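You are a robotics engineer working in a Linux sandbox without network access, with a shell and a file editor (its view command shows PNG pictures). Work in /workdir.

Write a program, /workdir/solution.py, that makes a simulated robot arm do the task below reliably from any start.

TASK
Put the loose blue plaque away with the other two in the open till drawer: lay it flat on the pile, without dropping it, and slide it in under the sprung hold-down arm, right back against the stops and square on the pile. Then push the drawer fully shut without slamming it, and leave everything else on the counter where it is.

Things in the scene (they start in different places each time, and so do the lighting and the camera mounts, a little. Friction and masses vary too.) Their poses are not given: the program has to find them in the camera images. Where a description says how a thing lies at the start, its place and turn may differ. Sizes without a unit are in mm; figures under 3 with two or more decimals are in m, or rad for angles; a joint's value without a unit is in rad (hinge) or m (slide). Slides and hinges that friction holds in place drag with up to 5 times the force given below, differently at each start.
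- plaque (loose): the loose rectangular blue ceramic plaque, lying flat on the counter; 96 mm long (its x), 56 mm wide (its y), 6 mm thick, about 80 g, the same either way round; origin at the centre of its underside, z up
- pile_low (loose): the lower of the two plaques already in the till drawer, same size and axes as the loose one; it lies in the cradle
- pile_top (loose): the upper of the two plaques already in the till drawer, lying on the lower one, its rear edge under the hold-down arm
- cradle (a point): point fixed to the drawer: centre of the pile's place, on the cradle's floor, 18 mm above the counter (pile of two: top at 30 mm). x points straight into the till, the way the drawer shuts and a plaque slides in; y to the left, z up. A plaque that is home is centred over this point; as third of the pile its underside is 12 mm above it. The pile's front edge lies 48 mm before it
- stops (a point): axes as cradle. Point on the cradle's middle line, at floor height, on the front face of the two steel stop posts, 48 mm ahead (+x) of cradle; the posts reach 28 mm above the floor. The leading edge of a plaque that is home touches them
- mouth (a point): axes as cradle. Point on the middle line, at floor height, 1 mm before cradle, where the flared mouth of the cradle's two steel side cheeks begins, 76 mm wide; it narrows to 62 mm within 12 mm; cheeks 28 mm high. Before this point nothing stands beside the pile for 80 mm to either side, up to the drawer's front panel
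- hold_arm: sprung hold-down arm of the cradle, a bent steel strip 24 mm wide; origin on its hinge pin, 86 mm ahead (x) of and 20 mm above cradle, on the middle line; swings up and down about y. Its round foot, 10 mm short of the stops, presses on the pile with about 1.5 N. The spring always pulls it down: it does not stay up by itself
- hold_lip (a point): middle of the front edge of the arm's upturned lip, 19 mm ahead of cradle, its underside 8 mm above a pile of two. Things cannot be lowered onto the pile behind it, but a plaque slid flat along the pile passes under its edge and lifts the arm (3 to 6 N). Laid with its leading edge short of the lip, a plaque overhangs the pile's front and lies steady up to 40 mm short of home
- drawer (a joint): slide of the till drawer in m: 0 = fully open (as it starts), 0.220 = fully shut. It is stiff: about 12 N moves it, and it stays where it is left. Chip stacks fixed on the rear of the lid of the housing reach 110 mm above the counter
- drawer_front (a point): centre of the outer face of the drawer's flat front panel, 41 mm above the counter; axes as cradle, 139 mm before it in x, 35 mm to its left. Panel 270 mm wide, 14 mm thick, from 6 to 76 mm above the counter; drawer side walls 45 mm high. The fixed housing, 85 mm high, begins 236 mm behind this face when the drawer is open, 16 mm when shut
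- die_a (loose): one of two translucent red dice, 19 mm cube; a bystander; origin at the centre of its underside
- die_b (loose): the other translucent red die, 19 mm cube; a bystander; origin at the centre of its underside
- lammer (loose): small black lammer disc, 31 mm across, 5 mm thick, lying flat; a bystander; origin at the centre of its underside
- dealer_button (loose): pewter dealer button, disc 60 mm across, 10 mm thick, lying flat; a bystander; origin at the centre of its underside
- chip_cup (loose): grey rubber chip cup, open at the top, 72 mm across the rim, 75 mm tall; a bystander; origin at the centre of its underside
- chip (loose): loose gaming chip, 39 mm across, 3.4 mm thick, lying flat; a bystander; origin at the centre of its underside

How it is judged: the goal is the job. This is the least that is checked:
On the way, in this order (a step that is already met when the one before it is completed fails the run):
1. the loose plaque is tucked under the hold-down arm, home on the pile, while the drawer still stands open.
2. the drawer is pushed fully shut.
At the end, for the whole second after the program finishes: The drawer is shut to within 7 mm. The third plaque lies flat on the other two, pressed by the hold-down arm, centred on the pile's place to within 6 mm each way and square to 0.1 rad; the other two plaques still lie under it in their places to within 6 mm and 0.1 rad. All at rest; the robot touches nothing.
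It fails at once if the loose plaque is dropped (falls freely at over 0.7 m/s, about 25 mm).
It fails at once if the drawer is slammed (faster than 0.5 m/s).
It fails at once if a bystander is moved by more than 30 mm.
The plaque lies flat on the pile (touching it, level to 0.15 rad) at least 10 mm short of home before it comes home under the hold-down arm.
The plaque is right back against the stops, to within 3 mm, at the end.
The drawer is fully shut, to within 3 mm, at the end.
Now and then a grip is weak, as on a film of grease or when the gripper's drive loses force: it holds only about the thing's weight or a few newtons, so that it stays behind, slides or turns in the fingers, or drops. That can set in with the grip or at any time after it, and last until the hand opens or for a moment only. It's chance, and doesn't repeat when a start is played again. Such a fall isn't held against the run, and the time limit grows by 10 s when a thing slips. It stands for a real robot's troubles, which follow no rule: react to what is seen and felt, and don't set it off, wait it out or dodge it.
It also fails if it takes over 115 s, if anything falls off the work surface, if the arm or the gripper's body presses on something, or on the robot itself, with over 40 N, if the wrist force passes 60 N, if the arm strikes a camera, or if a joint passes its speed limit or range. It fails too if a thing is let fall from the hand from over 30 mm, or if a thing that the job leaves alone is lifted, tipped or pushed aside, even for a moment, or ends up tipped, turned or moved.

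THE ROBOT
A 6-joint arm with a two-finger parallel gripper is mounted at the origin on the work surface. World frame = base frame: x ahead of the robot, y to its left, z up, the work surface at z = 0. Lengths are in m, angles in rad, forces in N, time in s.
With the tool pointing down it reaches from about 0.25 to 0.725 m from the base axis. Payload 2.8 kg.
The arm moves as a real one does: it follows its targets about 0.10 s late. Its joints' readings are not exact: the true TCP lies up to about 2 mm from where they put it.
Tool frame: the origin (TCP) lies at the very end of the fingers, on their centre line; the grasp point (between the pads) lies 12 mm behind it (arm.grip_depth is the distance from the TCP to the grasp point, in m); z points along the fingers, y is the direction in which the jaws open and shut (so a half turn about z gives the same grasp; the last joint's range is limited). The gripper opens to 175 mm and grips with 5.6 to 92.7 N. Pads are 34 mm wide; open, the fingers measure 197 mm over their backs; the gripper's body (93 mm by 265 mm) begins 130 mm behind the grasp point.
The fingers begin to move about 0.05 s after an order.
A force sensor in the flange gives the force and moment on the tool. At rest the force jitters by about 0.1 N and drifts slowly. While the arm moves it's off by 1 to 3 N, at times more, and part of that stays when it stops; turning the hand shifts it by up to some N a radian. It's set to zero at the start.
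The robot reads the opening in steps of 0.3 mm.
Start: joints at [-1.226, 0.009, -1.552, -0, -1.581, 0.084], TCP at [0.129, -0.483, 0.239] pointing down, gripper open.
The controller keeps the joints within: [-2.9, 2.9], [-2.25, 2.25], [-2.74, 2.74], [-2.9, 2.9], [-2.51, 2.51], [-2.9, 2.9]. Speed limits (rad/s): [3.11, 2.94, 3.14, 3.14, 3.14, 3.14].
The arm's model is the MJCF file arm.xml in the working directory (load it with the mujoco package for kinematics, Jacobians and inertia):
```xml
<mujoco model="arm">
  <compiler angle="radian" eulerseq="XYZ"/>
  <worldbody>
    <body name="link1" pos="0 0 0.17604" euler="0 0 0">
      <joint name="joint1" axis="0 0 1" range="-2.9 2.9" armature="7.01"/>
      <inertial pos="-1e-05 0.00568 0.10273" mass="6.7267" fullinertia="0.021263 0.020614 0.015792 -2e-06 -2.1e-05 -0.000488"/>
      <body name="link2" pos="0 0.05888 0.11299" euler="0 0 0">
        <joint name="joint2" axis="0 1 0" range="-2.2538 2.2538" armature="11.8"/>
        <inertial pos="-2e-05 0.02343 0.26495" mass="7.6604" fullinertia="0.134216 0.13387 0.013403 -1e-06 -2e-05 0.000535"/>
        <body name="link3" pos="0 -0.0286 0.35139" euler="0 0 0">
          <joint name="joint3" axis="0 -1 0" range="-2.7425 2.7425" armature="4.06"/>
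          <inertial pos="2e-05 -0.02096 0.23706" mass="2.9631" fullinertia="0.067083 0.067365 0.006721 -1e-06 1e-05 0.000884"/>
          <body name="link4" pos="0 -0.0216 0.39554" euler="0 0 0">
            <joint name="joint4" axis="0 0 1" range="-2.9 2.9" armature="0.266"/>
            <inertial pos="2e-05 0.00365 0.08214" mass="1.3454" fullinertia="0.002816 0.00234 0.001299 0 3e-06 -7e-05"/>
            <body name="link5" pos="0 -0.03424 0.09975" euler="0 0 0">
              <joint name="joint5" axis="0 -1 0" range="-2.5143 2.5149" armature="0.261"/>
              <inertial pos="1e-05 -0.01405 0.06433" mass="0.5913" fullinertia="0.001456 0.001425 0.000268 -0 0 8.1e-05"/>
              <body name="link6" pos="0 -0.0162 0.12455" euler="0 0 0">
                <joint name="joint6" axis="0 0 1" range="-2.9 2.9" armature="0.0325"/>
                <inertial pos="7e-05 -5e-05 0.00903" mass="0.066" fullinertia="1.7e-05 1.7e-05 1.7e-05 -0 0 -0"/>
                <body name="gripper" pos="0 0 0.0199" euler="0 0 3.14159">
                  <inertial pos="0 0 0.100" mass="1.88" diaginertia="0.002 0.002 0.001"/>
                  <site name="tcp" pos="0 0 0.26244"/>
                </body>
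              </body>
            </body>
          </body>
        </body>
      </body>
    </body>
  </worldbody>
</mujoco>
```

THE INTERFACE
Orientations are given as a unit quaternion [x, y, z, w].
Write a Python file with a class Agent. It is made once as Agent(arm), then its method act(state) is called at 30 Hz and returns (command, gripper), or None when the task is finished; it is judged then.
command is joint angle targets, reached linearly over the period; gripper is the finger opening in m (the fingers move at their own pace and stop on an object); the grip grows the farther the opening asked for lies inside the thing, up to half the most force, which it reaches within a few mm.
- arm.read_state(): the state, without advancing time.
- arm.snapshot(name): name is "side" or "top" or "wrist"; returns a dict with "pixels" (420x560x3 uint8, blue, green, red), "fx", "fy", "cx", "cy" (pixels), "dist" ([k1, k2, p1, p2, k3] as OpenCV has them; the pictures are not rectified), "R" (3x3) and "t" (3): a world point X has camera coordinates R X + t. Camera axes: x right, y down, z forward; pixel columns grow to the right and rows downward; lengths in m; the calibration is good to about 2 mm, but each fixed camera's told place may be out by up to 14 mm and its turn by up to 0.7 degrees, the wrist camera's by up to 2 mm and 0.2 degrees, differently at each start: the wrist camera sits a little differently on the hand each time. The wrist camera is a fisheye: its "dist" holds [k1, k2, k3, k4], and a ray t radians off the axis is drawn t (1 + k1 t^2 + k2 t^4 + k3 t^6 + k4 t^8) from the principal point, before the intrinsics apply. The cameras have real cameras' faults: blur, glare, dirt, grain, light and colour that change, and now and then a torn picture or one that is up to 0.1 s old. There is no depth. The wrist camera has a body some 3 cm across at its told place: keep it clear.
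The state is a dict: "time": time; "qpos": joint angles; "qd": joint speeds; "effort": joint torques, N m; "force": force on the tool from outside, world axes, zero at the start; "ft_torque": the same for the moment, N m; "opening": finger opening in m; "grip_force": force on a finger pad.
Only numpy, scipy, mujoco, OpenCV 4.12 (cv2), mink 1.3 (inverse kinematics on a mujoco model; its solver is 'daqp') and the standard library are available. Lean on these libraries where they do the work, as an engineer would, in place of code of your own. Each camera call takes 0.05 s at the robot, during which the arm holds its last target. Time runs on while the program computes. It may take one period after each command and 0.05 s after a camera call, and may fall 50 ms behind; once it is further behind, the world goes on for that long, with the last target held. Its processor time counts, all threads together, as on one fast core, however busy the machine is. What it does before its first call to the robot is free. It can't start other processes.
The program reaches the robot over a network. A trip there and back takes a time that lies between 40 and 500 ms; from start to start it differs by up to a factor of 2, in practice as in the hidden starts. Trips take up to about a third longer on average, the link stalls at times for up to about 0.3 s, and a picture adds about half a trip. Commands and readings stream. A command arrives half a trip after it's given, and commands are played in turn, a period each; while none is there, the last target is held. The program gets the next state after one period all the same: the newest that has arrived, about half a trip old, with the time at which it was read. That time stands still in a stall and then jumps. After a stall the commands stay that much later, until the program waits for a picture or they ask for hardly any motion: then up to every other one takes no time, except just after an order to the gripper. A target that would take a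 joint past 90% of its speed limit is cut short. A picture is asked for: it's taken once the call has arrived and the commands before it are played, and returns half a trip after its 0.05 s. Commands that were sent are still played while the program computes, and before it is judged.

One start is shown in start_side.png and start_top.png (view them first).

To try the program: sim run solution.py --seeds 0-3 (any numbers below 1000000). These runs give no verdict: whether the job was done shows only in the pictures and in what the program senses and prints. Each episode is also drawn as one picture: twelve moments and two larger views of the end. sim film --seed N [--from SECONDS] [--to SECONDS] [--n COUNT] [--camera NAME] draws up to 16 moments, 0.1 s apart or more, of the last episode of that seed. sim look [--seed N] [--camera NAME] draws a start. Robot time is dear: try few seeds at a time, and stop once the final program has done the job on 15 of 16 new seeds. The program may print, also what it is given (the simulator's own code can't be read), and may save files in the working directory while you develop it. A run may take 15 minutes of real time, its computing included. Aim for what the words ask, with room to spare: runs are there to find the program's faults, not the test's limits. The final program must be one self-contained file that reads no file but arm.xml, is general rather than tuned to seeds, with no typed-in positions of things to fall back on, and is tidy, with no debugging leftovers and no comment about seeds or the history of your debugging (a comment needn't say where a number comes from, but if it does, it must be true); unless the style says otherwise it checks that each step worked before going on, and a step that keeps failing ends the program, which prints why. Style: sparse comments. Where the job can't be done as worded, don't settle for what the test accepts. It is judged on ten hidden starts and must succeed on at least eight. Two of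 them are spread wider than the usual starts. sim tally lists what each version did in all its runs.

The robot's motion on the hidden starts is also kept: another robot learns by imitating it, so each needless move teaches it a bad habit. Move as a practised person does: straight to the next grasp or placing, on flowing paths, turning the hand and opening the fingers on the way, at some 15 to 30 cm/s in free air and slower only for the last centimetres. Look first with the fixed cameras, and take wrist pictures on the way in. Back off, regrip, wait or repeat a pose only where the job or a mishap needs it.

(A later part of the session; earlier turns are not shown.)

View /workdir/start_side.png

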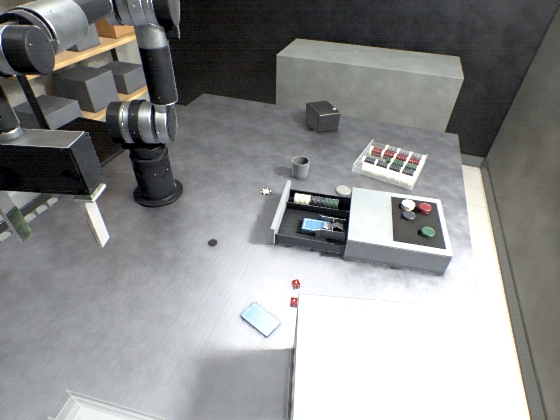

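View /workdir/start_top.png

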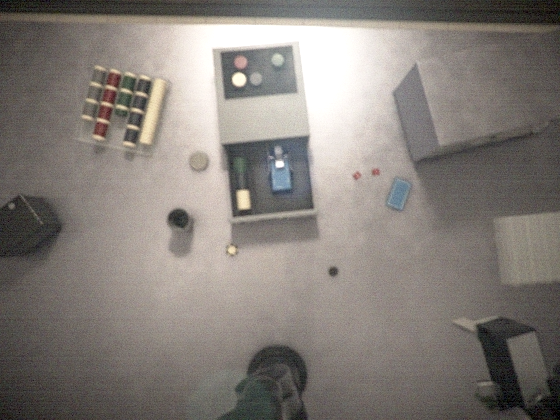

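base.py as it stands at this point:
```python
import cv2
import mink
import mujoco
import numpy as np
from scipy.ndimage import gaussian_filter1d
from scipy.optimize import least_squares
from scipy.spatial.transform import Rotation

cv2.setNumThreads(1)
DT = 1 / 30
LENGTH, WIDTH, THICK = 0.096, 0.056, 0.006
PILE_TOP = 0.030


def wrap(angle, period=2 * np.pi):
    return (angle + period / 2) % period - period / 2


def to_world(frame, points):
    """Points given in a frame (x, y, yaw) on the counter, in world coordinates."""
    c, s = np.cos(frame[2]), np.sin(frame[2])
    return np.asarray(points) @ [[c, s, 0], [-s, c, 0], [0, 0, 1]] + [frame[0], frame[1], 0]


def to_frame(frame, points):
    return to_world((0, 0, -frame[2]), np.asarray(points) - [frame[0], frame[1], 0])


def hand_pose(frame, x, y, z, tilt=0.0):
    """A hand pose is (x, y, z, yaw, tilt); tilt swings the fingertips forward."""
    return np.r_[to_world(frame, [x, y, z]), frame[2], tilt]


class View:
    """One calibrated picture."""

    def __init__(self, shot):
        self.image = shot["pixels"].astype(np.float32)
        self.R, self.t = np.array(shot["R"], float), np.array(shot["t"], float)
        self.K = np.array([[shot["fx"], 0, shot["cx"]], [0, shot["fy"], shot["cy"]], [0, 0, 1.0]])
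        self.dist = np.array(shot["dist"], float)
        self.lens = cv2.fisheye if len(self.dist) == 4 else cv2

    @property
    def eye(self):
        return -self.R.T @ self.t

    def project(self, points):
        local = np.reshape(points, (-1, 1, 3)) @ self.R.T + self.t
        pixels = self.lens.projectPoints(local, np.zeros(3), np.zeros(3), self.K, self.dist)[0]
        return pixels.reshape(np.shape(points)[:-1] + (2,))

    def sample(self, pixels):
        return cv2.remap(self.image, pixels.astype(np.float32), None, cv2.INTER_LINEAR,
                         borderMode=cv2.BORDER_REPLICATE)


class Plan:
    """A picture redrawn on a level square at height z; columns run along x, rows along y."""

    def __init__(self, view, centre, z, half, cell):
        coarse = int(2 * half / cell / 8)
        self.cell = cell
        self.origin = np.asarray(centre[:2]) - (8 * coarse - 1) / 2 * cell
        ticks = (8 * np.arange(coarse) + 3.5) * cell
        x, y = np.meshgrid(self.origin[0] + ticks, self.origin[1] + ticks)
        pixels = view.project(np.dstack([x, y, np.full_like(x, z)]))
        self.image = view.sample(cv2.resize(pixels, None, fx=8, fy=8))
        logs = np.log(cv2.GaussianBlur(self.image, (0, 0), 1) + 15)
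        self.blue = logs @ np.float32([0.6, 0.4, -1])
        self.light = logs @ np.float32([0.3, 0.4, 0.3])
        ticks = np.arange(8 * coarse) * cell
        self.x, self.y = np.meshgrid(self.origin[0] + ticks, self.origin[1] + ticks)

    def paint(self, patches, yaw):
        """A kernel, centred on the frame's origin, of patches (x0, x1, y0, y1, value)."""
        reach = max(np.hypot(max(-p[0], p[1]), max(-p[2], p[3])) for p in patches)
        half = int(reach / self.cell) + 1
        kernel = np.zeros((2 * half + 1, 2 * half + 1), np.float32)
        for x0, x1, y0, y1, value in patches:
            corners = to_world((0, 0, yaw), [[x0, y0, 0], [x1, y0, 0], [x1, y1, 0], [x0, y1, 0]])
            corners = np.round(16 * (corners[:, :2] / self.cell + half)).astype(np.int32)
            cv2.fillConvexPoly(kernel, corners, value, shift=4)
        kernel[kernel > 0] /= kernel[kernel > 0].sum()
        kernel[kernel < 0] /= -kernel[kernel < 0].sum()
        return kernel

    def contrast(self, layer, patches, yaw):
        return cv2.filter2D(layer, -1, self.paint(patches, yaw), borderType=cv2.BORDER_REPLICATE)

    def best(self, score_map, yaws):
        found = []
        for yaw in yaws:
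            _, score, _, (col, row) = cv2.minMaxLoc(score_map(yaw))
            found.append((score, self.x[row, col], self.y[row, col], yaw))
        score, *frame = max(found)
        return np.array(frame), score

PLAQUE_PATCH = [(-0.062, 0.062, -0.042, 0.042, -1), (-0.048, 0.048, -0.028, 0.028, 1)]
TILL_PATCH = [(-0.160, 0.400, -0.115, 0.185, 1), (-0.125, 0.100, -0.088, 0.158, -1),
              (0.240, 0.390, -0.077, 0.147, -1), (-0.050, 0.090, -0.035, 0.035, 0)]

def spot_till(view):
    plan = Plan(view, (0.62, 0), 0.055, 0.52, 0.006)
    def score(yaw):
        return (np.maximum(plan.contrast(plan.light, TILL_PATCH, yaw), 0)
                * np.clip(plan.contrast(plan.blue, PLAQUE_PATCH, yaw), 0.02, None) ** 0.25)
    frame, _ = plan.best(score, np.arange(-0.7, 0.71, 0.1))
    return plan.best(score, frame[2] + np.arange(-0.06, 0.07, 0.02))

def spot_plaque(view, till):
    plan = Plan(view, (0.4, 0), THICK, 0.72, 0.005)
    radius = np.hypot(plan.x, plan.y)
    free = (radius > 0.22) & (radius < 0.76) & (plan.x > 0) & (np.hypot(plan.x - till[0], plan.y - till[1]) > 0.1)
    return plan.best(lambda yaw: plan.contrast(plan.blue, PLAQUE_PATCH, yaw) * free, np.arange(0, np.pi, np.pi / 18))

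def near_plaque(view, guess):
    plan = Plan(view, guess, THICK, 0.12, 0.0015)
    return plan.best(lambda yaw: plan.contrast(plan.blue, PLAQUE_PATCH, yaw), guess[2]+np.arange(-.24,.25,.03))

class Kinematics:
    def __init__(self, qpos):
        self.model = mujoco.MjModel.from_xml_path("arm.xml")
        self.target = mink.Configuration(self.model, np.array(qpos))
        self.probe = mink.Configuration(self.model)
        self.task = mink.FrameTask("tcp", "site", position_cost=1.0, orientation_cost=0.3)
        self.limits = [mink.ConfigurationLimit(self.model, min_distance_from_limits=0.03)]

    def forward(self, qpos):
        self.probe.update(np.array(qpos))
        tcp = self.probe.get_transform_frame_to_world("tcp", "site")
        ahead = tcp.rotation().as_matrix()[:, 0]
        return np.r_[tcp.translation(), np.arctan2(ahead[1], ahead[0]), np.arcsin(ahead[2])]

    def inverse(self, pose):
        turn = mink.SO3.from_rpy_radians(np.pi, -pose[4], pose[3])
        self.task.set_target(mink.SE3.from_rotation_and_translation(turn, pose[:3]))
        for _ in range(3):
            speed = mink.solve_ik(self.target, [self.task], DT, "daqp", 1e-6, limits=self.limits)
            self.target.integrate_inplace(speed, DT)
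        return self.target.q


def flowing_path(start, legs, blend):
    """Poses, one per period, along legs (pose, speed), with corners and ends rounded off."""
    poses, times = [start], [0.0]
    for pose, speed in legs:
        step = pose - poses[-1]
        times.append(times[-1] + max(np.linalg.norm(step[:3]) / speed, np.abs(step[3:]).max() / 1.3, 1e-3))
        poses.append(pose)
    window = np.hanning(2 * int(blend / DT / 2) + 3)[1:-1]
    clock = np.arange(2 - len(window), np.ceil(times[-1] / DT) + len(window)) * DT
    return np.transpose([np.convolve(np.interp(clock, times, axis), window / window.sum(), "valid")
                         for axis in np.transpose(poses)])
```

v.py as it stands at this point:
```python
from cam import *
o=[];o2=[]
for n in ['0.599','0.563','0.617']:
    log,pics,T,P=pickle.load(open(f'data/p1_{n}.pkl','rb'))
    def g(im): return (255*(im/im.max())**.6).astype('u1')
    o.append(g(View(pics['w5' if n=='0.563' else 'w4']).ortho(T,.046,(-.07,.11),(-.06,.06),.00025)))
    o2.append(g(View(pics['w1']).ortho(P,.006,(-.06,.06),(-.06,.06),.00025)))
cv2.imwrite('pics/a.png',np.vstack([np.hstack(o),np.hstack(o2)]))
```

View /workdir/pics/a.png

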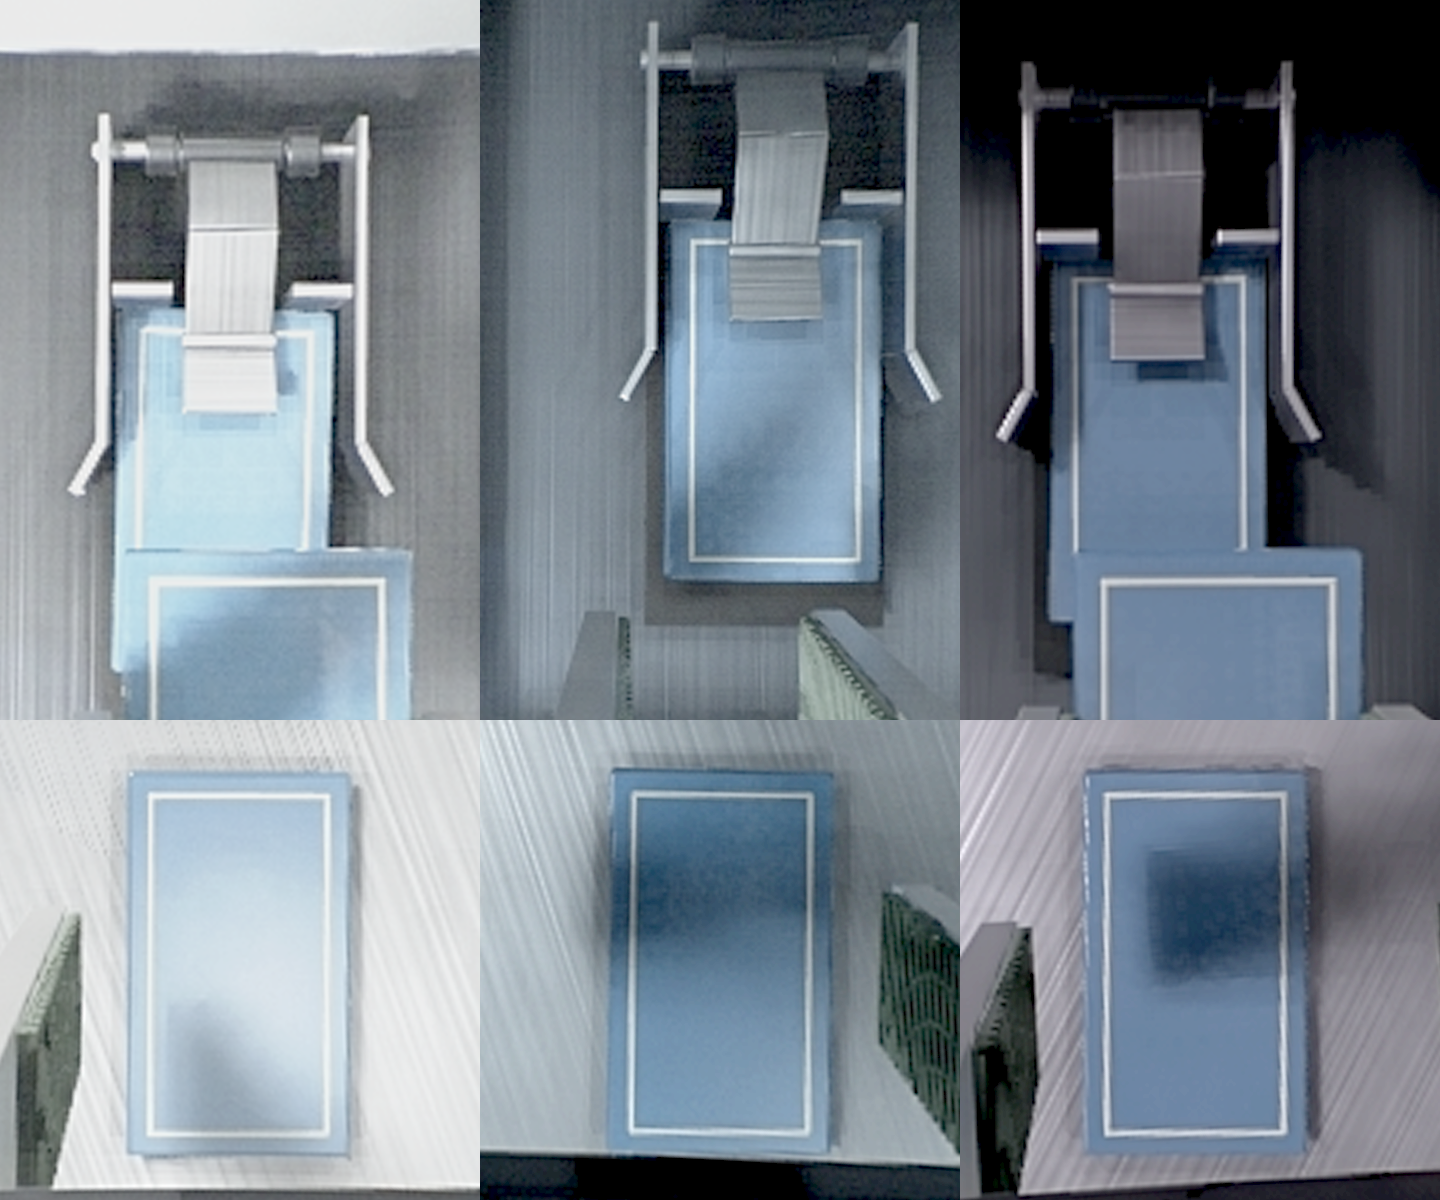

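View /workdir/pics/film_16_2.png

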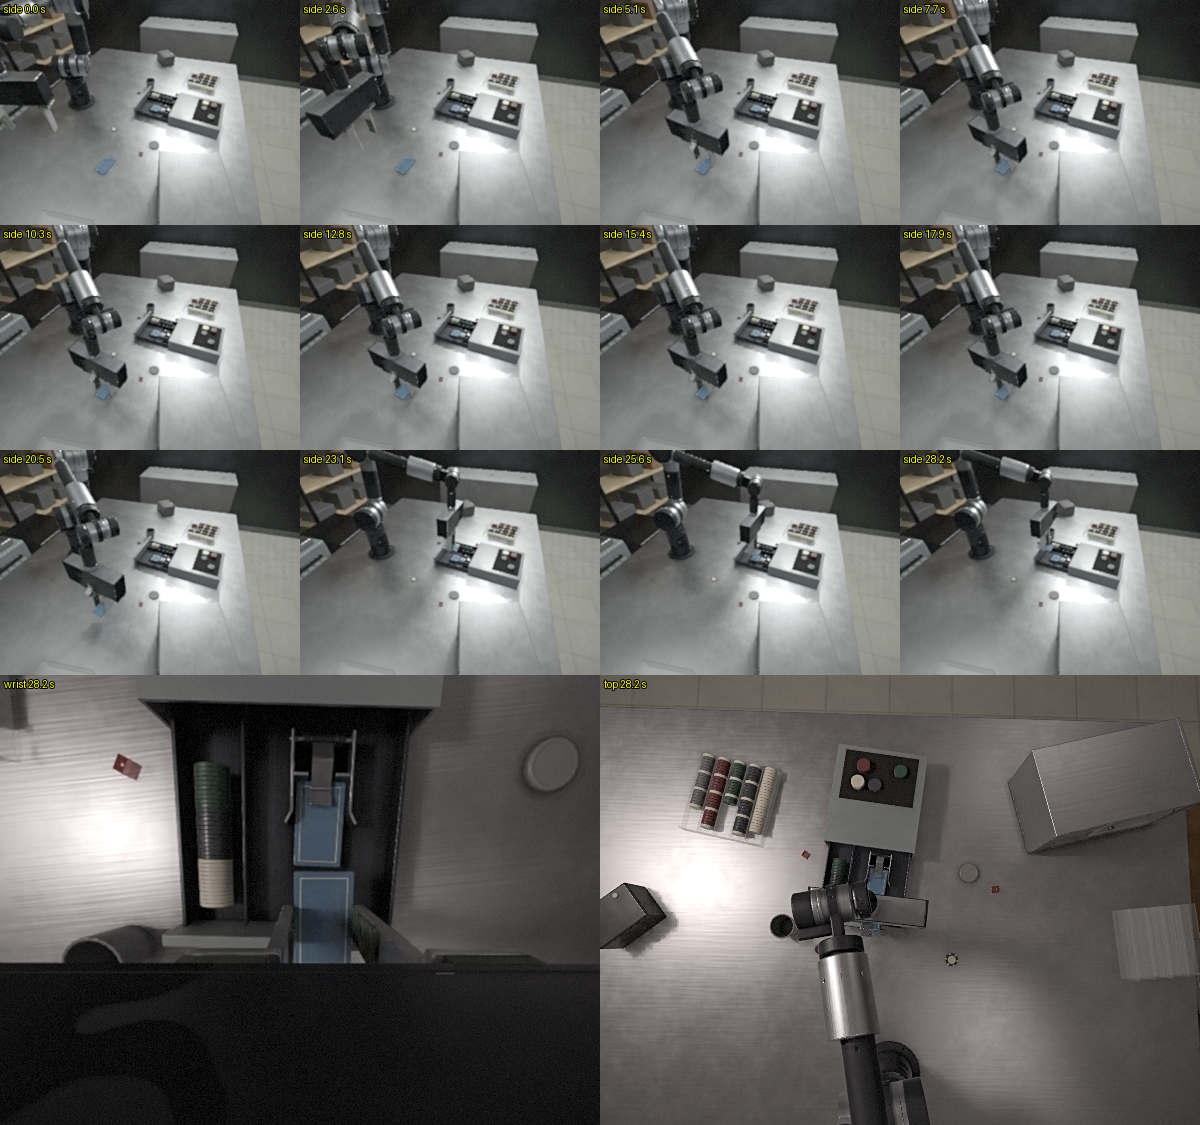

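```bash
cd /workdir; cat > solution.py <<'E'
"""Put the loose plaque on the pile in the till, slide it home and shut the drawer.

A pose is (x, y, z, yaw, pitch, roll). A plaque's origin is the centre of its underside, the till's
lies on the counter below the cradle, and the hand's is the TCP, with z running up the fingers.
"""
from itertools import product

import cv2
import mink
import mujoco
import numpy as np
from scipy.ndimage import gaussian_filter1d
from scipy.optimize import least_squares
from scipy.spatial.transform import Rotation

cv2.setNumThreads(1)

DT = 1 / 30
FAST, NEAR, SLOW, CREEP = 0.27, 0.12, 0.035, 0.0015
TURN_RATE = 1.4
TRAVEL_Z = 0.095
BODY_ROW = 286  # the gripper's body fills the wrist picture below this row

WIDTH, THICK = 0.056, 0.006
OPEN, CLOSED = 0.074, 0.050
FIRM = 25.0
GRIP_X, GRIP_Z = -0.025, 0.001  # held this far back, a plaque is home before the fingers reach the cheeks

PILE_Z, CHEEK_Z = 0.030, 0.046
LAY_X = -0.034
PANEL_X, PANEL_Y, STROKE = -0.139, 0.035, 0.220
HALF_PAD = 0.017

# Boxes: (x range, y range, z range).
PLAQUE_BOX = ((-0.050, 0.050), (-0.030, 0.030), (0, THICK))
HOLD_ARM_BOX = ((0.018, 0.090), (-0.013, 0.013), (0.036, 0.046))
TILL_BOX = ((-0.139, 0.400), (-0.100, 0.170), (-1, 1))
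TILL_PARTS = [
    ((-0.048, 0.048), (-0.028, 0.028), (0, PILE_Z - 0.002)),
    ((-0.002, 0.097), (-0.041, 0.041), (0, CHEEK_Z)),
    ((-0.139, -0.123), (-0.100, 0.170), (0, 0.076)),
    ((-0.125, 0.097), (-0.095, -0.082), (0, 0.045)),
    ((-0.125, 0.097), (0.082, 0.165), (0, 0.045)),
    ((0.095, 0.400), (-0.100, 0.170), (0, 0.085)),
]

# Patches: (x0, x1, y0, y1, sign), painted in order.
PLAQUE_PATCH = [(-0.062, 0.062, -0.042, 0.042, -1), (-0.048, 0.048, -0.028, 0.028, 1)]
DRAWER_PATCH = [(-0.160, 0.140, -0.115, 0.185, 1), (-0.125, 0.100, -0.088, 0.158, -1),
                (-0.050, 0.090, -0.035, 0.035, 0)]
LID_MAT_PATCH = [(0.200, 0.395, -0.098, 0.168, 1), (0.232, 0.382, -0.075, 0.145, -1)]


class Failure(Exception):
    """The job cannot go on."""


class Slipped(Exception):
    """The plaque has left the fingers."""


def pose(x=0.0, y=0.0, z=0.0, yaw=0.0, pitch=0.0, roll=0.0):
    return np.array([x, y, z, yaw, pitch, roll], float)


def axes(frame):
    return Rotation.from_euler("ZYX", frame[3:])


def to_world(frame, points):
    return np.asarray(points) @ axes(frame).as_matrix().T + frame[:3]


def to_frame(frame, points):
    return (np.asarray(points) - frame[:3]) @ axes(frame).as_matrix()


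def compose(frame, local):
    return np.r_[to_world(frame, local[:3]), (axes(frame) * axes(local)).as_euler("ZYX")]


def relative(frame, other):
    return np.r_[to_frame(frame, other[:3]), (axes(frame).inv() * axes(other)).as_euler("ZYX")]


def shifted(frame, *offset):
    return compose(frame, pose(*offset))


def wrap(angle, period=2 * np.pi):
    return (angle + period / 2) % period - period / 2


def inside(points, box, margin=0.0):
    low, high = np.transpose(box)
    return np.all((points > low - margin) & (points < high + margin), axis=-1)


def line_marks(z, *segments):
    """Rows (point, normal) along level segments (x0, y0, x1, y1) and their mirror images in y."""
    marks = []
    for (x0, y0, x1, y1), side in product(segments, (1, -1)):
        a, b = np.array([x0, side * y0, z]), np.array([x1, side * y1, z])
        length = np.linalg.norm(b - a)
        normal = np.cross(b - a, [0, 0, 1]) / length
        marks += [np.r_[point, normal] for point in np.linspace(a, b, int(length / 0.002) + 1)]
    return np.array(marks)


def inlay_marks(z):
    return line_marks(z, (-0.039, 0.0222, 0.039, 0.0222), (0.0422, 0.001, 0.0422, 0.0195),
                      (-0.0422, 0.001, -0.0422, 0.0195))


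# Thin bright lines: the plaque's inlay, and the tops of the cradle's cheeks, mouth and stops.
INLAY = inlay_marks(THICK)
PILE_INLAY = inlay_marks(PILE_Z)
STEEL = line_marks(CHEEK_Z, (0.014, 0.0323, 0.080, 0.0323), (0.001, 0.0381, 0.009, 0.0335),
                   (0.050, 0.018, 0.050, 0.029))
CRADLE = np.vstack([STEEL, PILE_INLAY])


class View:
    """One calibrated picture, as layers that depend little on the light."""

    def __init__(self, shot):
        self.R, self.t = np.array(shot["R"], float), np.array(shot["t"], float)
        self.K = np.array([[shot["fx"], 0, shot["cx"]], [0, shot["fy"], shot["cy"]], [0, 0, 1.0]])
        self.dist = np.array(shot["dist"], float)
        self.lens = cv2.fisheye if len(self.dist) == 4 else cv2
        self.eye = -self.R.T @ self.t
        logs = np.log(cv2.GaussianBlur(shot["pixels"].astype(np.float32), (0, 0), 0.7) + 15)
        self.blue = logs @ np.float32([0.6, 0.4, -1])
        self.light = logs @ np.float32([0.3, 0.4, 0.3])
        self.red = logs[..., 2].copy()
        self.ridge = np.minimum(cv2.morphologyEx(self.red, cv2.MORPH_TOPHAT, np.ones((7, 7))), 0.3)
        self.visible = np.ones_like(self.red)

    def project(self, points):
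        local = np.reshape(points, (-1, 1, 3)) @ self.R.T + self.t
        pixels = self.lens.projectPoints(local, np.zeros(3), np.zeros(3), self.K, self.dist)[0]
        return pixels.reshape(np.shape(points)[:-1] + (2,)).astype(np.float32)

    def hide(self, frame, box):
        corners = self.project(to_world(frame, list(product(*box))))
        cv2.fillConvexPoly(self.visible, cv2.convexHull(np.round(corners).astype(np.int32)), 0)

    def onto_plane(self, points, origin, normal):
        """Slide points along their lines of sight onto a plane."""
        rays = points - self.eye
        return self.eye + rays * ((origin - self.eye) @ normal / (rays @ normal))[:, None]

    def trace(self, frame, marks, reach):
        """The brightest line across each mark: its point, whether it stands out, whether it is in sight."""
        step, flank = 0.00025, 11
        count = round(reach / step) + flank
        across = np.arange(-count, count + 1) * step
        points = to_world(frame, marks[:, None, :3] + across[:, None] * marks[:, None, 3:])
        pixels = self.project(points)
        profile = gaussian_filter1d(cv2.remap(self.red, pixels, None, cv2.INTER_CUBIC), 1.5)
        left = profile[:, flank:-flank] - profile[:, :-2 * flank]
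        right = profile[:, flank:-flank] - profile[:, 2 * flank:]
        height = np.minimum(left, right)
        rows, peak = np.arange(len(marks)), np.argmax(np.minimum(left + right, 4 * height), axis=1)
        in_sight = cv2.remap(self.visible, pixels, None, cv2.INTER_NEAREST) > 0
        found = (height[rows, peak] > 0.025) & in_sight[rows, peak + flank]
        return points[rows, peak + flank], found, in_sight[:, count]

    def fit(self, guess, marks, freedom, reaches=(0.004, 0.002, 0.002)):
        """Fit a line model, freeing the listed parts of its pose; returns the pose and its support."""
        change, freedom = np.zeros(6), list(freedom)

        def misses(values, seen, marks):
            change[freedom] = values
            frame = compose(guess, change)
            eye, rays = to_frame(frame, self.eye), (seen - self.eye) @ axes(frame).as_matrix()
            local = eye + rays * (marks[:, 2:3] - eye[2]) / rays[:, 2:]
            return np.sum((local - marks[:, :3]) * marks[:, 3:], axis=1) * 1000

        for reach in reaches:
            seen, found, in_sight = self.trace(compose(guess, change), marks, reach)
            if found.sum() < 25:
                return guess, 0.0
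            values = least_squares(misses, change[freedom], loss="soft_l1", f_scale=0.2, x_scale="jac",
                                   ftol=1e-3, max_nfev=12, args=(seen[found], marks[found])).x
            agree = found & (np.abs(misses(values, seen, marks)) < 0.7)
        crosswise = np.abs(marks[:, 3]) > 0.3
        support = min((agree & in_sight & part).sum() / max((in_sight & part).sum(), 12)
                      for part in (crosswise, ~crosswise))
        return compose(guess, change), support


class Plan:
    """A picture redrawn on a level square at height z; columns run along x, rows along y."""

    def __init__(self, view, centre, z, half, cell):
        self.view, self.cell = view, cell
        self.centre = np.r_[centre[:2], z]
        ticks = (np.arange(8 * round(half / cell / 4)) + 0.5) * cell - half
        self.points = np.dstack([*np.meshgrid(ticks, ticks), np.zeros((len(ticks),) * 2)]) + self.centre
        sparse = view.project(cv2.resize(self.points, None, fx=1 / 8, fy=1 / 8))
        self.pixels = cv2.resize(sparse, None, fx=8, fy=8)

    def redraw(self, layer):
        return cv2.remap(layer, self.pixels, None, cv2.INTER_LINEAR, borderMode=cv2.BORDER_REPLICATE)

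    def contrast(self, layer, patches, yaws):
        """For each yaw and place, how far the layer is higher in the positive patches than in the negative."""
        layer, maps = self.redraw(layer), []
        x0, x1, y0, y1, _ = patches[0]
        half = int(np.hypot(max(-x0, x1), max(-y0, y1)) / self.cell) + 1
        for yaw in yaws:
            kernel = np.zeros((2 * half + 1,) * 2, np.float32)
            for x0, x1, y0, y1, sign in patches:
                corners = to_world(pose(yaw=yaw), [[x0, y0, 0], [x1, y0, 0], [x1, y1, 0], [x0, y1, 0]])
                cv2.fillConvexPoly(kernel, np.int32(16 * (corners[:, :2] / self.cell + half)), sign, shift=4)
            kernel /= np.where(kernel > 0, (kernel > 0).sum(), (kernel < 0).sum())
            maps.append(cv2.filter2D(layer, -1, kernel, borderType=cv2.BORDER_REPLICATE))
        return np.array(maps)

    def lines(self, marks, base_z, yaws, blur=0.001):
        """For each yaw and place, how brightly a line model standing at base_z shows."""
        layer, maps = self.redraw(self.view.ridge * self.view.visible), []
        layer = (cv2.GaussianBlur(layer, (0, 0), blur / self.cell)
                 - 0.7 * cv2.GaussianBlur(layer, (0, 0), 4 * blur / self.cell))
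        for yaw in yaws:
            points = to_world(pose(*self.centre[:2], base_z, yaw), marks[:, :3])
            points = self.view.onto_plane(points, self.centre, np.array([0, 0, 1.0]))
            cols, rows = np.round((points - self.centre)[:, :2] / self.cell).astype(int).T
            half = np.abs([cols, rows]).max()
            kernel = np.zeros((2 * half + 1,) * 2, np.float32)
            kernel[rows + half, cols + half] = (1 + np.abs(marks[:, 3])) / len(marks)
            maps.append(cv2.filter2D(layer, -1, kernel, borderType=cv2.BORDER_CONSTANT))
        return np.array(maps)

    def best(self, scores, yaws, z=0.0):
        turn, row, col = np.unravel_index(np.argmax(scores), scores.shape)
        return pose(*self.points[row, col, :2], z, yaws[turn]), scores[turn, row, col]

    def within(self, radius):
        return np.linalg.norm(self.points - self.centre, axis=-1) < radius


def spot_till(views):
    """Rough pose of the till from the fixed cameras: dark drawer, dark mat on the lid, blue pile."""
    yaws = np.arange(-0.6, 0.61, 0.05)
    scores = 0
    for view, weight in zip(views, (1.0, 0.4)):
        pile, rim, lid = (Plan(view, (0.65, 0), z, 0.512, 0.008) for z in (PILE_Z, 0.055, 0.085))
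        cues = [rim.contrast(view.light, DRAWER_PATCH, yaws), lid.contrast(view.light, LID_MAT_PATCH, yaws),
                pile.contrast(view.blue, PLAQUE_PATCH, yaws) + 0.05]
        scores = scores + weight * np.cbrt(np.prod(np.maximum(cues, 0), axis=0))
    return pile.best(scores, yaws)


def spot_plaque(views, till):
    """Rough pose of the plaque on the counter: a blue patch in one fixed camera, backed by the other."""
    yaws = np.arange(0, np.pi, np.pi / 18)
    plans = [Plan(view, (0.2, 0), THICK, 0.72, 0.006) for view in views]
    points = plans[0].points
    radius = np.linalg.norm(points, axis=-1)
    free = (radius > 0.24) & (radius < 0.76) & (points[..., 0] > 0.1) & ~inside(to_frame(till, points), TILL_BOX, 0.02)
    top, side = (np.maximum(plan.contrast(plan.view.blue, PLAQUE_PATCH, yaws), 0) * free for plan in plans)
    near_top, near_side = (cv2.dilate(scores.max(axis=0), np.ones((13, 13))) for scores in (top, side))
    both = np.sqrt(near_top * near_side)
    return plans[0].best(np.maximum(top, 0.5 * side) + both, yaws)


def find_cradle(view, guess):
    yaws = guess[3] + np.arange(-0.15, 0.16, 0.025)
    plan = Plan(view, guess, CHEEK_Z, 0.15, 0.0012)
    till, _ = plan.best(plan.lines(CRADLE, 0, yaws) * plan.within(0.05), yaws)
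    view.hide(till, HOLD_ARM_BOX)
    return view.fit(till, CRADLE, range(4), (0.003, 0.002))


def find_flat_plaque(view, guess):
    """The plaque on the counter; its blue outline serves if the inlay does not show."""
    yaws = guess[3] + np.arange(-0.4, 0.41, 0.04)
    plan = Plan(view, guess, THICK, 0.14, 0.0015)
    blue = plan.contrast(view.blue, PLAQUE_PATCH, yaws) * plan.within(0.065)
    rough, _ = plan.best(blue + plan.lines(INLAY, 0, yaws) * plan.within(0.065), yaws)
    plaque, support = view.fit(rough, INLAY, range(4))
    if support < 0.6:
        plaque, contrast = plan.best(blue, yaws)
        support = contrast / 0.15
    return plaque * [1, 1, 0, 1, 0, 0], support


def find_fallen_plaque(view, guess, till):
    """The plaque at any turn near the guess; in or by the till also raised and tilted."""
    yaws = np.arange(0, np.pi, np.pi / 45)
    by_till = inside(to_frame(till, guess[:3]), TILL_BOX, 0.1)
    for mark in PILE_INLAY if by_till else ():
        cv2.circle(view.ridge, np.int32(np.round(view.project(to_world(till, mark[:3])))), 2, 0, -1)
    fits = [(guess, 0.0)]
    for z in np.arange(0, 0.07, 0.012) if by_till else [0.0]:
        plan = Plan(view, guess, z + THICK, 0.22, 0.002)
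        scores = plan.lines(INLAY, z, yaws, 0.0015) + 0.2 * plan.contrast(view.blue, PLAQUE_PATCH, yaws)
        rough, _ = plan.best(scores, yaws, z)
        plaque, support = view.fit(rough, INLAY, range(6), (0.005, 0.004, 0.002, 0.002))
        is_pile = np.linalg.norm(to_frame(till, plaque[:3]) - [0, 0, PILE_Z - THICK]) < 0.004
        if not is_pile and plaque[2] > -0.006 and np.abs(plaque[4:]).max() < 0.8:
            fits.append((plaque, support))
    plaque, support = max(fits, key=lambda fit: fit[1])
    if support < 0.6:
        plan = Plan(view, guess, THICK, 0.22, 0.004)
        outside = ~inside(to_frame(till, plan.points), TILL_BOX)
        plaque, _ = plan.best(plan.contrast(view.blue, PLAQUE_PATCH, yaws) * outside, yaws)
    if plaque[2] < 0.004 and np.abs(plaque[4:]).max() < 0.06:
        return find_flat_plaque(view, plaque)
    return plaque, support


def find_held_plaque(view, hand, expected):
    """Pose of the plaque in the hand; it may have slid or tipped between the pads."""
    fits = []
    for pitch, x in product((0, 0.15, 0.3, 0.45, 0.6, -0.15), (0, 0.007, -0.007)):
        guess = compose(compose(hand, pose(x, pitch=pitch)), expected)
        fits.append(view.fit(guess, INLAY, range(5)))
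        if fits[-1][1] > 0.75:
            break
    plaque, support = max(fits, key=lambda fit: fit[1])
    return relative(hand, plaque), support


def find_laid_plaque(view, till):
    """Pose of the plaque that lies on the pile."""
    yaws = till[3] + np.arange(-0.12, 0.13, 0.03)
    view.hide(till, HOLD_ARM_BOX)
    z = till[2] + PILE_Z
    plan = Plan(view, shifted(till, -0.018), z + THICK, 0.1, 0.001)
    rough, _ = plan.best(plan.lines(INLAY, z, yaws) * plan.within(0.028), yaws, z)
    return view.fit(rough, INLAY, range(4))


def fingers_clear(hand, till):
    sides = np.outer([-1, 1], [WIDTH / 2 + 0.002, OPEN / 2, OPEN / 2 + 0.012]).ravel()
    points = list(product(np.linspace(-HALF_PAD, HALF_PAD, 5), sides, np.arange(0, 0.08, 0.01)))
    points = to_frame(till, to_world(hand, points))
    return not any(inside(points, part).any() for part in TILL_PARTS)


def flowing_path(start, legs, blend):
    """Poses, one a period, along legs (pose, speed), with the corners and ends rounded off."""
    poses, times = [start], [0.0]
    for goal, speed in legs:
        step = goal - poses[-1]
        times.append(times[-1] + max(np.linalg.norm(step[:3]) / speed, np.abs(step[3:]).max() / TURN_RATE, 1e-3))
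        poses.append(goal)
    window = np.hanning(2 * int(blend / DT / 2) + 3)[1:-1]
    clock = np.arange(2 - len(window), np.ceil(times[-1] / DT) + len(window)) * DT
    return np.transpose([np.convolve(np.interp(clock, times, values), window / window.sum(), "valid")
                         for values in np.transpose(poses)])


class Kinematics:
    FLIP = Rotation.from_euler("X", np.pi)

    def __init__(self, qpos):
        model = mujoco.MjModel.from_xml_path("arm.xml")
        self.command = mink.Configuration(model, np.array(qpos))
        self.reading = mink.Configuration(model)
        self.task = mink.FrameTask("tcp", "site", position_cost=1.0, orientation_cost=0.3)
        self.limits = [mink.ConfigurationLimit(model, min_distance_from_limits=0.03)]

    def forward(self, qpos):
        self.reading.update(np.array(qpos))
        tcp = self.reading.get_transform_frame_to_world("tcp", "site")
        turn = Rotation.from_matrix(tcp.rotation().as_matrix()) * self.FLIP
        return np.r_[tcp.translation(), turn.as_euler("ZYX")]

    def inverse(self, hand):
        turn = mink.SO3.from_matrix((axes(hand) * self.FLIP).as_matrix())
        self.task.set_target(mink.SE3.from_rotation_and_translation(turn, hand[:3]))
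        for _ in range(3):
            speed = mink.solve_ik(self.command, [self.task], DT, "daqp", 1e-4, limits=self.limits)
            self.command.integrate_inplace(speed, DT)
        return self.command.q


class Agent:
    """The job is a generator that yields once a period, having set self.target and self.jaws."""

    def __init__(self, arm):
        self.arm = arm
        self.state = arm.read_state()
        self.kinematics = Kinematics(self.state["qpos"])
        self.target = self.hand()
        self.jaws = self.state["opening"]
        self.till = None
        self.held = None  # pose of the plaque in the hand
        self.job = self.work()

    def act(self, state):
        self.state = state
        try:
            next(self.job)
        except StopIteration:
            return None
        except Failure as reason:
            print(f"Giving up: {reason}.")
            return None
        return self.kinematics.inverse(self.target), self.jaws

    def hand(self):
        return self.kinematics.forward(self.state["qpos"])

    def resistance(self, direction):
        return -np.dot(self.state["force"], direction)

    def tick(self):
        yield
        if self.held is not None and self.state["opening"] < WIDTH - 0.003:
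            raise Slipped

    def move(self, *legs, blend=0.4, until=lambda: False):
        for self.target in flowing_path(self.target, legs, blend):
            yield from self.tick()
            if until():
                return True
        return False

    def hold(self, seconds, until=lambda: False):
        for _ in range(round(seconds / DT)):
            yield from self.tick()
            if until():
                return True
        return False

    def feel(self, direction, travel, speed, until):
        """Creep along a direction until a condition holds, pausing while the readings are stalled."""
        stale = 0
        while travel > 0 and not until():
            if stale < 3:
                self.target = self.target + pose(*np.multiply(direction, speed * DT))
                travel -= speed * DT
            before = self.state["time"]
            yield from self.tick()
            stale = stale + 1 if self.state["time"] == before else 0
        return until()

    def wrist_view(self):
        view = View(self.arm.snapshot("wrist"))
        self.state = self.arm.read_state()
        view.visible[BODY_ROW:] = 0
        for side in (-1, 1):
            across = side * (self.state["opening"] / 2 + np.array([0, 0.012]))
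            view.hide(self.hand(), ((-HALF_PAD, HALF_PAD), across, (0.005, 0.14)))
        return view

    def look(self, find):
        """What find(view) sees in a wrist picture, or None if three pictures do not bear it out."""
        yield from self.hold(0.15)
        for _ in range(3):
            found, support = find(self.wrist_view())
            yield from self.tick()
            if support >= 0.6:
                return found
        return None

    def work(self):
        plaque = yield from self.approach(self.survey())
        for _ in range(5):
            try:
                if not self.lies_on_pile(plaque):
                    yield from self.pick(plaque)
                    plaque = yield from self.lay()
                yield from self.slide_home(plaque)
                break
            except Slipped:
                print("The plaque slipped from the fingers; fetching it again.")
                plaque = yield from self.seek_fallen()
        else:
            raise Failure("the plaque keeps slipping")
        yield from self.shut_drawer()
        print("The plaque is home and the drawer is shut.")

    def survey(self):
        for _ in range(3):
            views = [View(self.arm.snapshot(name)) for name in ("top", "side")]
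            if self.till is None:
                till, score = spot_till(views)
                if score < 0.08:
                    continue
                self.till = till
            plaque, score = spot_plaque(views, self.till)
            if score > 0.04:
                return plaque
        raise Failure("the fixed cameras do not show the " + ("till" if self.till is None else "plaque"))

    def ways_round(self, plaque):
        """The plaque's two equal poses, as far as the wrist can take them, the lesser turn first."""
        bearing = np.arctan2(plaque[1], plaque[0])
        ways = [way for way in (compose(plaque, pose(yaw=yaw)) for yaw in (0, np.pi)) if abs(way[3] - bearing) < 2.7]
        return sorted(ways, key=lambda way: abs(way[3] - self.target[3]) + 1.5 * abs(way[3] - self.till[3]))

    def approach(self, guess):
        self.jaws = OPEN
        guess = self.ways_round(guess)[0]
        above = shifted(guess, -0.045, 0, TRAVEL_Z)
        # Bow the path outward where a straight one would pass too close to the base.
        route = np.linspace(self.target, above, 13)[1:]
        bow = np.sin(np.linspace(0, np.pi, 13)[1:])
        route[:, 0] += bow * max(0, 0.33 - np.hypot(route[:, 0], route[:, 1]).min())
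        yield from self.move(*[(point, FAST) for point in route], blend=0.5)
        plaque = yield from self.look(lambda view: find_flat_plaque(view, guess))
        if plaque is None:
            raise Failure("the wrist camera does not show the plaque")
        return plaque

    def seek_fallen(self):
        guess = compose(self.hand(), self.held) * [1, 1, 0, 1, 0, 0]
        self.held, self.jaws = None, OPEN
        above = shifted(guess, -0.06, 0, 0.12)
        rise = pose(z=max(0, TRAVEL_Z - self.target[2]))
        yield from self.move((self.target + rise, NEAR), (above, FAST))
        plaque = yield from self.look(lambda view: find_fallen_plaque(view, guess, self.till))
        if plaque is None:
            plaque = yield from self.approach(self.survey())
        return plaque

    def lies_on_pile(self, plaque):
        x, y, z, yaw, pitch, roll = relative(self.till, plaque)
        return (abs(x) < 0.046 and abs(y) < 0.008 and abs(z - PILE_Z) < 0.003
                and abs(wrap(yaw, np.pi)) < 0.15 and np.hypot(pitch, roll) < 0.08)

    def grip(self, plaque):
        """Close on the plaque; a grip that feels weak is taken afresh."""
        def touching():
            return self.state["opening"] < WIDTH + 0.002

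        for _ in range(3):
            self.jaws = CLOSED
            yield from self.hold(2.0, touching)
            firm = yield from self.hold(0.5, lambda: self.state["grip_force"] > FIRM)
            if (firm and touching()) or self.state["opening"] < WIDTH - 0.003:
                self.held = relative(self.target, plaque)
                return
            yield from self.release()
            yield from self.hold(1.5, lambda: self.state["opening"] > OPEN - 0.004)
        raise Failure("the fingers get no firm grip on the plaque")

    def release(self):
        self.held, self.jaws = None, OPEN
        yield from self.hold(0.2)

    def pick(self, plaque):
        for x, way in product((GRIP_X, -0.012, -0.036, 0.0, 0.012, 0.025), self.ways_round(plaque)):
            grasp = shifted(way, x, 0, GRIP_Z)
            if fingers_clear(grasp, self.till):
                break
        else:
            raise Failure("the plaque lies where the fingers cannot get at it")
        self.jaws = OPEN
        yield from self.move((shifted(grasp, 0, 0, 0.035), 0.2), (shifted(grasp, 0, 0, 0.006), NEAR), (grasp, SLOW),
                             blend=0.3)
        yield from self.grip(way)

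    def sight_cradle(self, view):
        held, support = find_held_plaque(view, self.hand(), self.held)
        if support < 0.5:
            held = self.held
        view.hide(compose(self.hand(), held), PLAQUE_BOX)
        till, support = find_cradle(view, self.till)
        return (till, held), support

    def hand_for(self, x, z):
        """The hand pose that puts the held plaque level on the cradle's middle line."""
        return compose(shifted(self.till, x, 0, z), relative(self.held, pose()))

    def lay(self):
        above = shifted(self.till, -0.08, 0, TRAVEL_Z)
        lifted = self.target + pose(z=0.04)
        way = above - lifted
        clear = lifted + way * min(1, 0.05 / np.linalg.norm(way[:2]))
        clear[2] = TRAVEL_Z
        yield from self.move((lifted, 0.18), (clear, FAST), (above, FAST))
        sighted = yield from self.look(self.sight_cradle)
        if sighted is None:
            raise Failure("the wrist camera does not show the cradle")
        self.till, self.held = sighted

        down = np.array([0, 0, -1.0])
        unloaded = self.resistance(down)
        yield from self.move((self.hand_for(LAY_X - 0.003, CHEEK_Z + 0.01), 0.15),
                             (self.hand_for(LAY_X, PILE_Z + 0.005), 0.07),
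                             (self.hand_for(LAY_X, PILE_Z + 0.0003), 0.025), blend=0.3)
        if not (yield from self.feel(down, 0.005, CREEP, lambda: self.resistance(down) - unloaded > 3
                                     and self.hand()[2] < self.target[2] + 0.004)):
            raise Failure("the plaque does not come to rest on the pile")
        eased = self.target.copy()
        eased[2] = self.hand()[2]
        yield from self.move((eased, SLOW), blend=0.1)
        return compose(self.target, self.held)

    def take_rear_end(self, plaque):
        """Grip the plaque afresh, by its rear end, where it lies on the pile."""
        x, y, _, yaw, _, _ = relative(self.till, plaque)
        plaque = shifted(self.till, x, y, 0, wrap(yaw, np.pi))
        plaque[2] = PILE_Z
        grasp = shifted(plaque, GRIP_X, 0, 2 * GRIP_Z)
        if self.held is not None:
            yield from self.release()
        rise = np.clip(self.target[2] - grasp[2], 0, 0.03)
        yield from self.move((grasp + pose(z=rise), NEAR), (grasp + pose(z=rise / 5), NEAR), (grasp, SLOW), blend=0.3)
        yield from self.grip(plaque)

    def sight_laid(self, view):
        till, support = view.fit(self.till, STEEL, (0, 1, 3))
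        if support < 0.5:
            till = self.till
        plaque, support = find_laid_plaque(view, till)
        return (till, plaque), support

    def slide_home(self, plaque):
        for _ in range(4):
            if (self.held is None or self.state["grip_force"] < FIRM
                    or self.held[0] < -GRIP_X - 0.004 or abs(self.held[4]) > 0.06):
                yield from self.take_rear_end(plaque)
            x, _, z = to_frame(self.till, compose(self.target, self.held)[:3])
            yield from self.move((self.hand_for(max(x, -0.003), z), 0.045), (self.hand_for(0.0012, z), 0.015), blend=0.25)
            yield from self.hold(0.15)
            yield from self.release()
            sighted = yield from self.look(self.sight_laid)
            if sighted is None:
                yield from self.move((shifted(self.target, -0.03, 0, 0.02), NEAR))
                sighted = yield from self.look(self.sight_laid)
            if sighted is None:
                raise Failure("the wrist camera does not show the plaque on the pile")
            self.till, plaque = sighted
            if not self.lies_on_pile(plaque):
                raise Failure("the plaque has come off the pile")
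            x, y, _, yaw, _, _ = relative(self.till, plaque)
            if x > -0.0015 and abs(y) < 0.004 and abs(yaw) < 0.06:
                return
        raise Failure("the plaque does not go back against the stops")

    def shut_drawer(self):
        def at(x, z):
            return shifted(self.till, x, PANEL_Y, z)

        def progress():
            return to_frame(self.till, self.hand()[:3])[0] - touch

        ahead = axes(self.till).apply([1, 0, 0])
        touch, push_z = PANEL_X - HALF_PAD, 0.055
        yield from self.move((shifted(self.target, -0.005, 0, 0.03), 0.18), (at(-0.085, TRAVEL_Z), FAST),
                             (at(touch - 0.018, TRAVEL_Z), FAST), (at(touch - 0.018, push_z + 0.008), 0.18),
                             (at(touch - 0.005, push_z), 0.08), (at(touch + 0.006, push_z), SLOW),
                             (at(touch + STROKE - 0.015, push_z), 0.15), (at(touch + STROKE - 0.001, push_z), 0.025))
        drag = self.resistance(ahead)
        stopped = yield from self.feel(ahead, 0.014, 0.003, lambda: progress() > STROKE - 0.005
                                       and self.resistance(ahead) > drag + 5)
        reached = progress()
        yield from self.move((at(touch + reached - 0.02, push_z + 0.005), 0.1),
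                             (at(touch + reached - 0.04, TRAVEL_Z), 0.2))
        if not stopped:
            raise Failure("the drawer does not come up against its stop")
E
cat > v.py <<'E'
from solution import *
import pickle,time
np.set_printoptions(precision=4,suppress=True,linewidth=170)
for i in range(12):
    d=pickle.load(open(f'data/start{i}.pkl','rb'));t=time.process_time()
    v=[View(d['top']),View(d['side'])];T,s=spot_till(v);P,s2=spot_plaque(v,T);t=time.process_time()-t
    print(i,T[[0,1,3]],round(s,2),'|',P[[0,1,3]],round(s2,2),round(t,2))
class Arm:
    def __init__(s,p):s.p=p
    def read_state(s):return s.p['state']
    def snapshot(s,n):return s.p
for n in ['0.599','0.563','0.575','0.617']:
    log,pics,T,P=pickle.load(open(f'data/p1_{n}.pkl','rb'));T=pose(T[0],T[1],0,T[2]);P=pose(P[0],P[1],0,P[2])
    for k in ['w1','w2']:
        a=Agent(Arm(pics[k]));t=time.process_time();v=a.wrist_view();r=find_flat_plaque(v,P);print(k,*r,time.process_time()-t,*v.fit(r[0],INLAY,range(6)))
    for k in ['w4','w5','w6']:
        a=Agent(Arm(pics[k]));t=time.process_time();v=a.wrist_view();h,s=find_held_plaque(v,a.hand(),pose(z=-.002))
        if s>.5:v.hide(compose(a.hand(),h),PLAQUE_BOX)
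        c,s2=find_cradle(v,T);print(k,h,s,c[:4],round(s2,2),round(time.process_time()-t,2))
        for M in STEEL,PILE_INLAY:
            r,s=v.fit(c,M,range(4));print('      ',relative(c,r)[:4]*1e3,s)
E
python v.py
```

```text
0 [ 0.59   0.028 -0.15 ] 0.55 | [ 0.419  -0.213   1.2217] 0.2 0.5
1 [0.566 0.06  0.15 ] 0.61 | [0.353  0.441  1.2217] 0.43 0.46
2 [ 0.574  0.044 -0.1  ] 0.84 | [ 0.413  -0.429   1.2217] 0.55 0.45
3 [ 0.622 -0.132  0.05 ] 0.75 | [0.431  0.321  2.0944] 0.36 0.45
4 [ 0.606  0.06  -0.15 ] 0.81 | [0.563  0.441  2.0944] 0.5 0.43
5 [ 0.574  0.108 -0.05 ] 0.63 | [ 0.533  -0.357   0.5236] 0.45 0.44
6 [ 0.598 -0.108 -0.05 ] 0.83 | [ 0.533 -0.387  0.   ] 0.41 0.44
7 [ 0.566 -0.044 -0.05 ] 0.71 | [0.371  0.339  2.9671] 0.5 0.46
8 [ 0.598 -0.084  0.05 ] 0.77 | [0.491  0.399  0.3491] 0.4 0.41
9 [ 0.63  -0.036  0.1  ] 0.59 | [ 0.479  -0.363   1.7453] 0.3 0.41
10 [ 0.59  -0.124 -0.1  ] 0.7 | [0.485  0.363  1.0472] 0.43 0.41
11 [ 0.598 -0.132 -0.15 ] 0.53 | [0.377  0.435  0.6981] 0.38 0.44
w1 [ 0.4134 -0.2187 -0.      1.2205  0.      0.    ] 1.0 0.12061160700000073 [ 0.4134 -0.219  -0.0014  1.2187  0.0288  0.0082] 1.0
w2 [ 0.4136 -0.2185 -0.      1.22    0.      0.    ] 1.0 0.1309749810000005 [ 0.4138 -0.2187 -0.0018  1.2198 -0.0032 -0.0517] 1.0
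w4 [-0.0008  0.0001 -0.002   0.0034  0.0005 -0.    ] 1.0 [ 0.5871  0.0257 -0.0006 -0.1592] 0.46 0.09
       [ 0.3401 -0.7009  0.4708 12.1615] 0.9852941176470589
       [-0.6566  0.2396 -2.4381 -8.0731] 0.5
w5 [-0.0011  0.0001 -0.0029  0.0022 -0.0021  0.    ] 1.0 [ 0.5869  0.0255 -0.0001 -0.1532] 0.78 0.09
       [ 0.1793 -0.3381  0.0832  4.607 ] 0.9705882352941176
       [ -0.8901   0.656   -1.7043 -11.2083] 0.4166666666666667
w6 [-0.0005 -0.     -0.002   0.002  -0.0036  0.    ] 1.0 [ 0.5864  0.0261  0.0006 -0.1654] 0.75 0.1
       [ 1.2896 -1.0127 -0.6626 17.1202] 0.9852941176470589
       [-0.0909  0.0694 -1.2591  0.3186] 1.0
w1 [ 0.3607  0.4243 -0.      1.2413  0.      0.    ] 1.0 0.12609289900000054 [ 0.3606  0.4244 -0.0009  1.2409  0.0022  0.0171] 1.0
w2 [ 0.3605  0.4243 -0.      1.2427  0.      0.    ] 1.0 0.13028802000000006 [ 0.3604  0.4244 -0.0008  1.2428 -0.0007  0.0225] 1.0
w4 [ 0.0011  0.0007 -0.0161 -0.0123  0.1305  0.    ] 0.3148148148148148 [0.5753 0.0487 0.001  0.1463] 0.71 0.54
       [  0.89     0.8781  -0.3127 -13.4712] 0.9852941176470589
       [ -0.1822  -0.456   -1.6975 -10.931 ] 1.0
w5 [-0.0141  0.0042  0.0052 -0.0188  0.1512  0.0029] 0.3939393939393939 [0.5752 0.0489 0.0009 0.146 ] 0.75 0.37
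       [  0.7636   0.8605  -0.1331 -13.0335] 0.9852941176470589
       [ -0.2992  -0.491   -1.3162 -11.4443] 1.0
w6 [-0.     0.    -0.002  0.     0.     0.   ] 0.0 [0.5753 0.0487 0.0015 0.1465] 0.75 0.17
       [  0.8798   0.7732  -0.3338 -12.5869] 0.9821428571428571
       [  0.0592  -0.5489  -1.8504 -12.6056] 1.0
w1 [ 0.4024 -0.4326 -0.      1.3366  0.      0.    ] 1.0 0.12893286000000082 [ 0.4023 -0.4329 -0.0021  1.3352  0.0185 -0.0021] 1.0
w2 [ 0.4023 -0.4325 -0.      1.3363  0.      0.    ] 1.0 0.11410021400000048 [ 0.4023 -0.4324 -0.0016  1.3363 -0.     -0.0124] 1.0
w4 [-0.001  -0.0008 -0.0029 -0.0042  0.0056 -0.    ] 1.0 [ 0.5627  0.0465 -0.001  -0.1265] 0.76 0.1
       [ 0.1342 -0.0445  0.3099  2.4817] 0.9852941176470589
       [ -1.3181  -0.0036  -1.7461 -12.5422] 0.5
w5 [-0.0009 -0.     -0.0035 -0.0003  0.0007 -0.    ] 1.0 [ 0.5624  0.0468 -0.0006 -0.1239] 0.79 0.1
       [ 0.1689  0.1242  0.0549 -1.513 ] 0.9852941176470589
       [ -1.422    0.162   -1.0455 -14.8154] 0.5
w6 [-0.0004  0.     -0.0028 -0.0006  0.0002 -0.    ] 1.0 [ 0.5614  0.0468  0.0002 -0.1325] 0.65 0.1
       [ 1.5314 -0.2703 -0.6598  6.158 ] 0.9852941176470589
       [-0.1231 -0.1397 -1.286  -6.7804] 1.0
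w1 [ 0.4305  0.3321 -0.     -1.1081  0.      0.    ] 1.0 0.14660512699999906 [ 0.4305  0.3322 -0.0003 -1.1083  0.0038  0.0026] 1.0
w2 [ 0.4302  0.3321 -0.     -1.1078  0.      0.    ] 1.0 0.13604707199999844 [ 0.4304  0.332  -0.0002 -1.1079 -0.0087  0.0269] 1.0
w4 [-0.0003  0.0013 -0.0017  0.0046 -0.012  -0.    ] 0.9863013698630136 [ 0.6175 -0.1191  0.0003  0.0355] 0.75 0.09
       [ 0.3647  0.5535 -0.0081 -8.563 ] 0.9545454545454546
       [ -0.5087  -0.1999  -0.4678 -10.0787] 0.5
w5 [-0.0011  0.0005 -0.0034  0.0012 -0.0067 -0.    ] 0.9863013698630136 [ 0.6174 -0.1188  0.0008  0.0335] 0.83 0.09
       [ 0.3897  0.4898 -0.4923 -7.9068] 0.9090909090909091
       [  2.5815  -3.5058 -25.68   -15.0561] 0.4166666666666667
w6 [-0.0005  0.0005 -0.0019  0.0007 -0.0036 -0.    ] 0.9863013698630136 [ 0.6174 -0.1192  0.0008  0.0364] 0.77 0.09
       [ 0.7364  0.5038 -0.6564 -8.4053] 1.0
       [ -0.0051  -0.3348  -1.1007 -11.5806] 1.0
```

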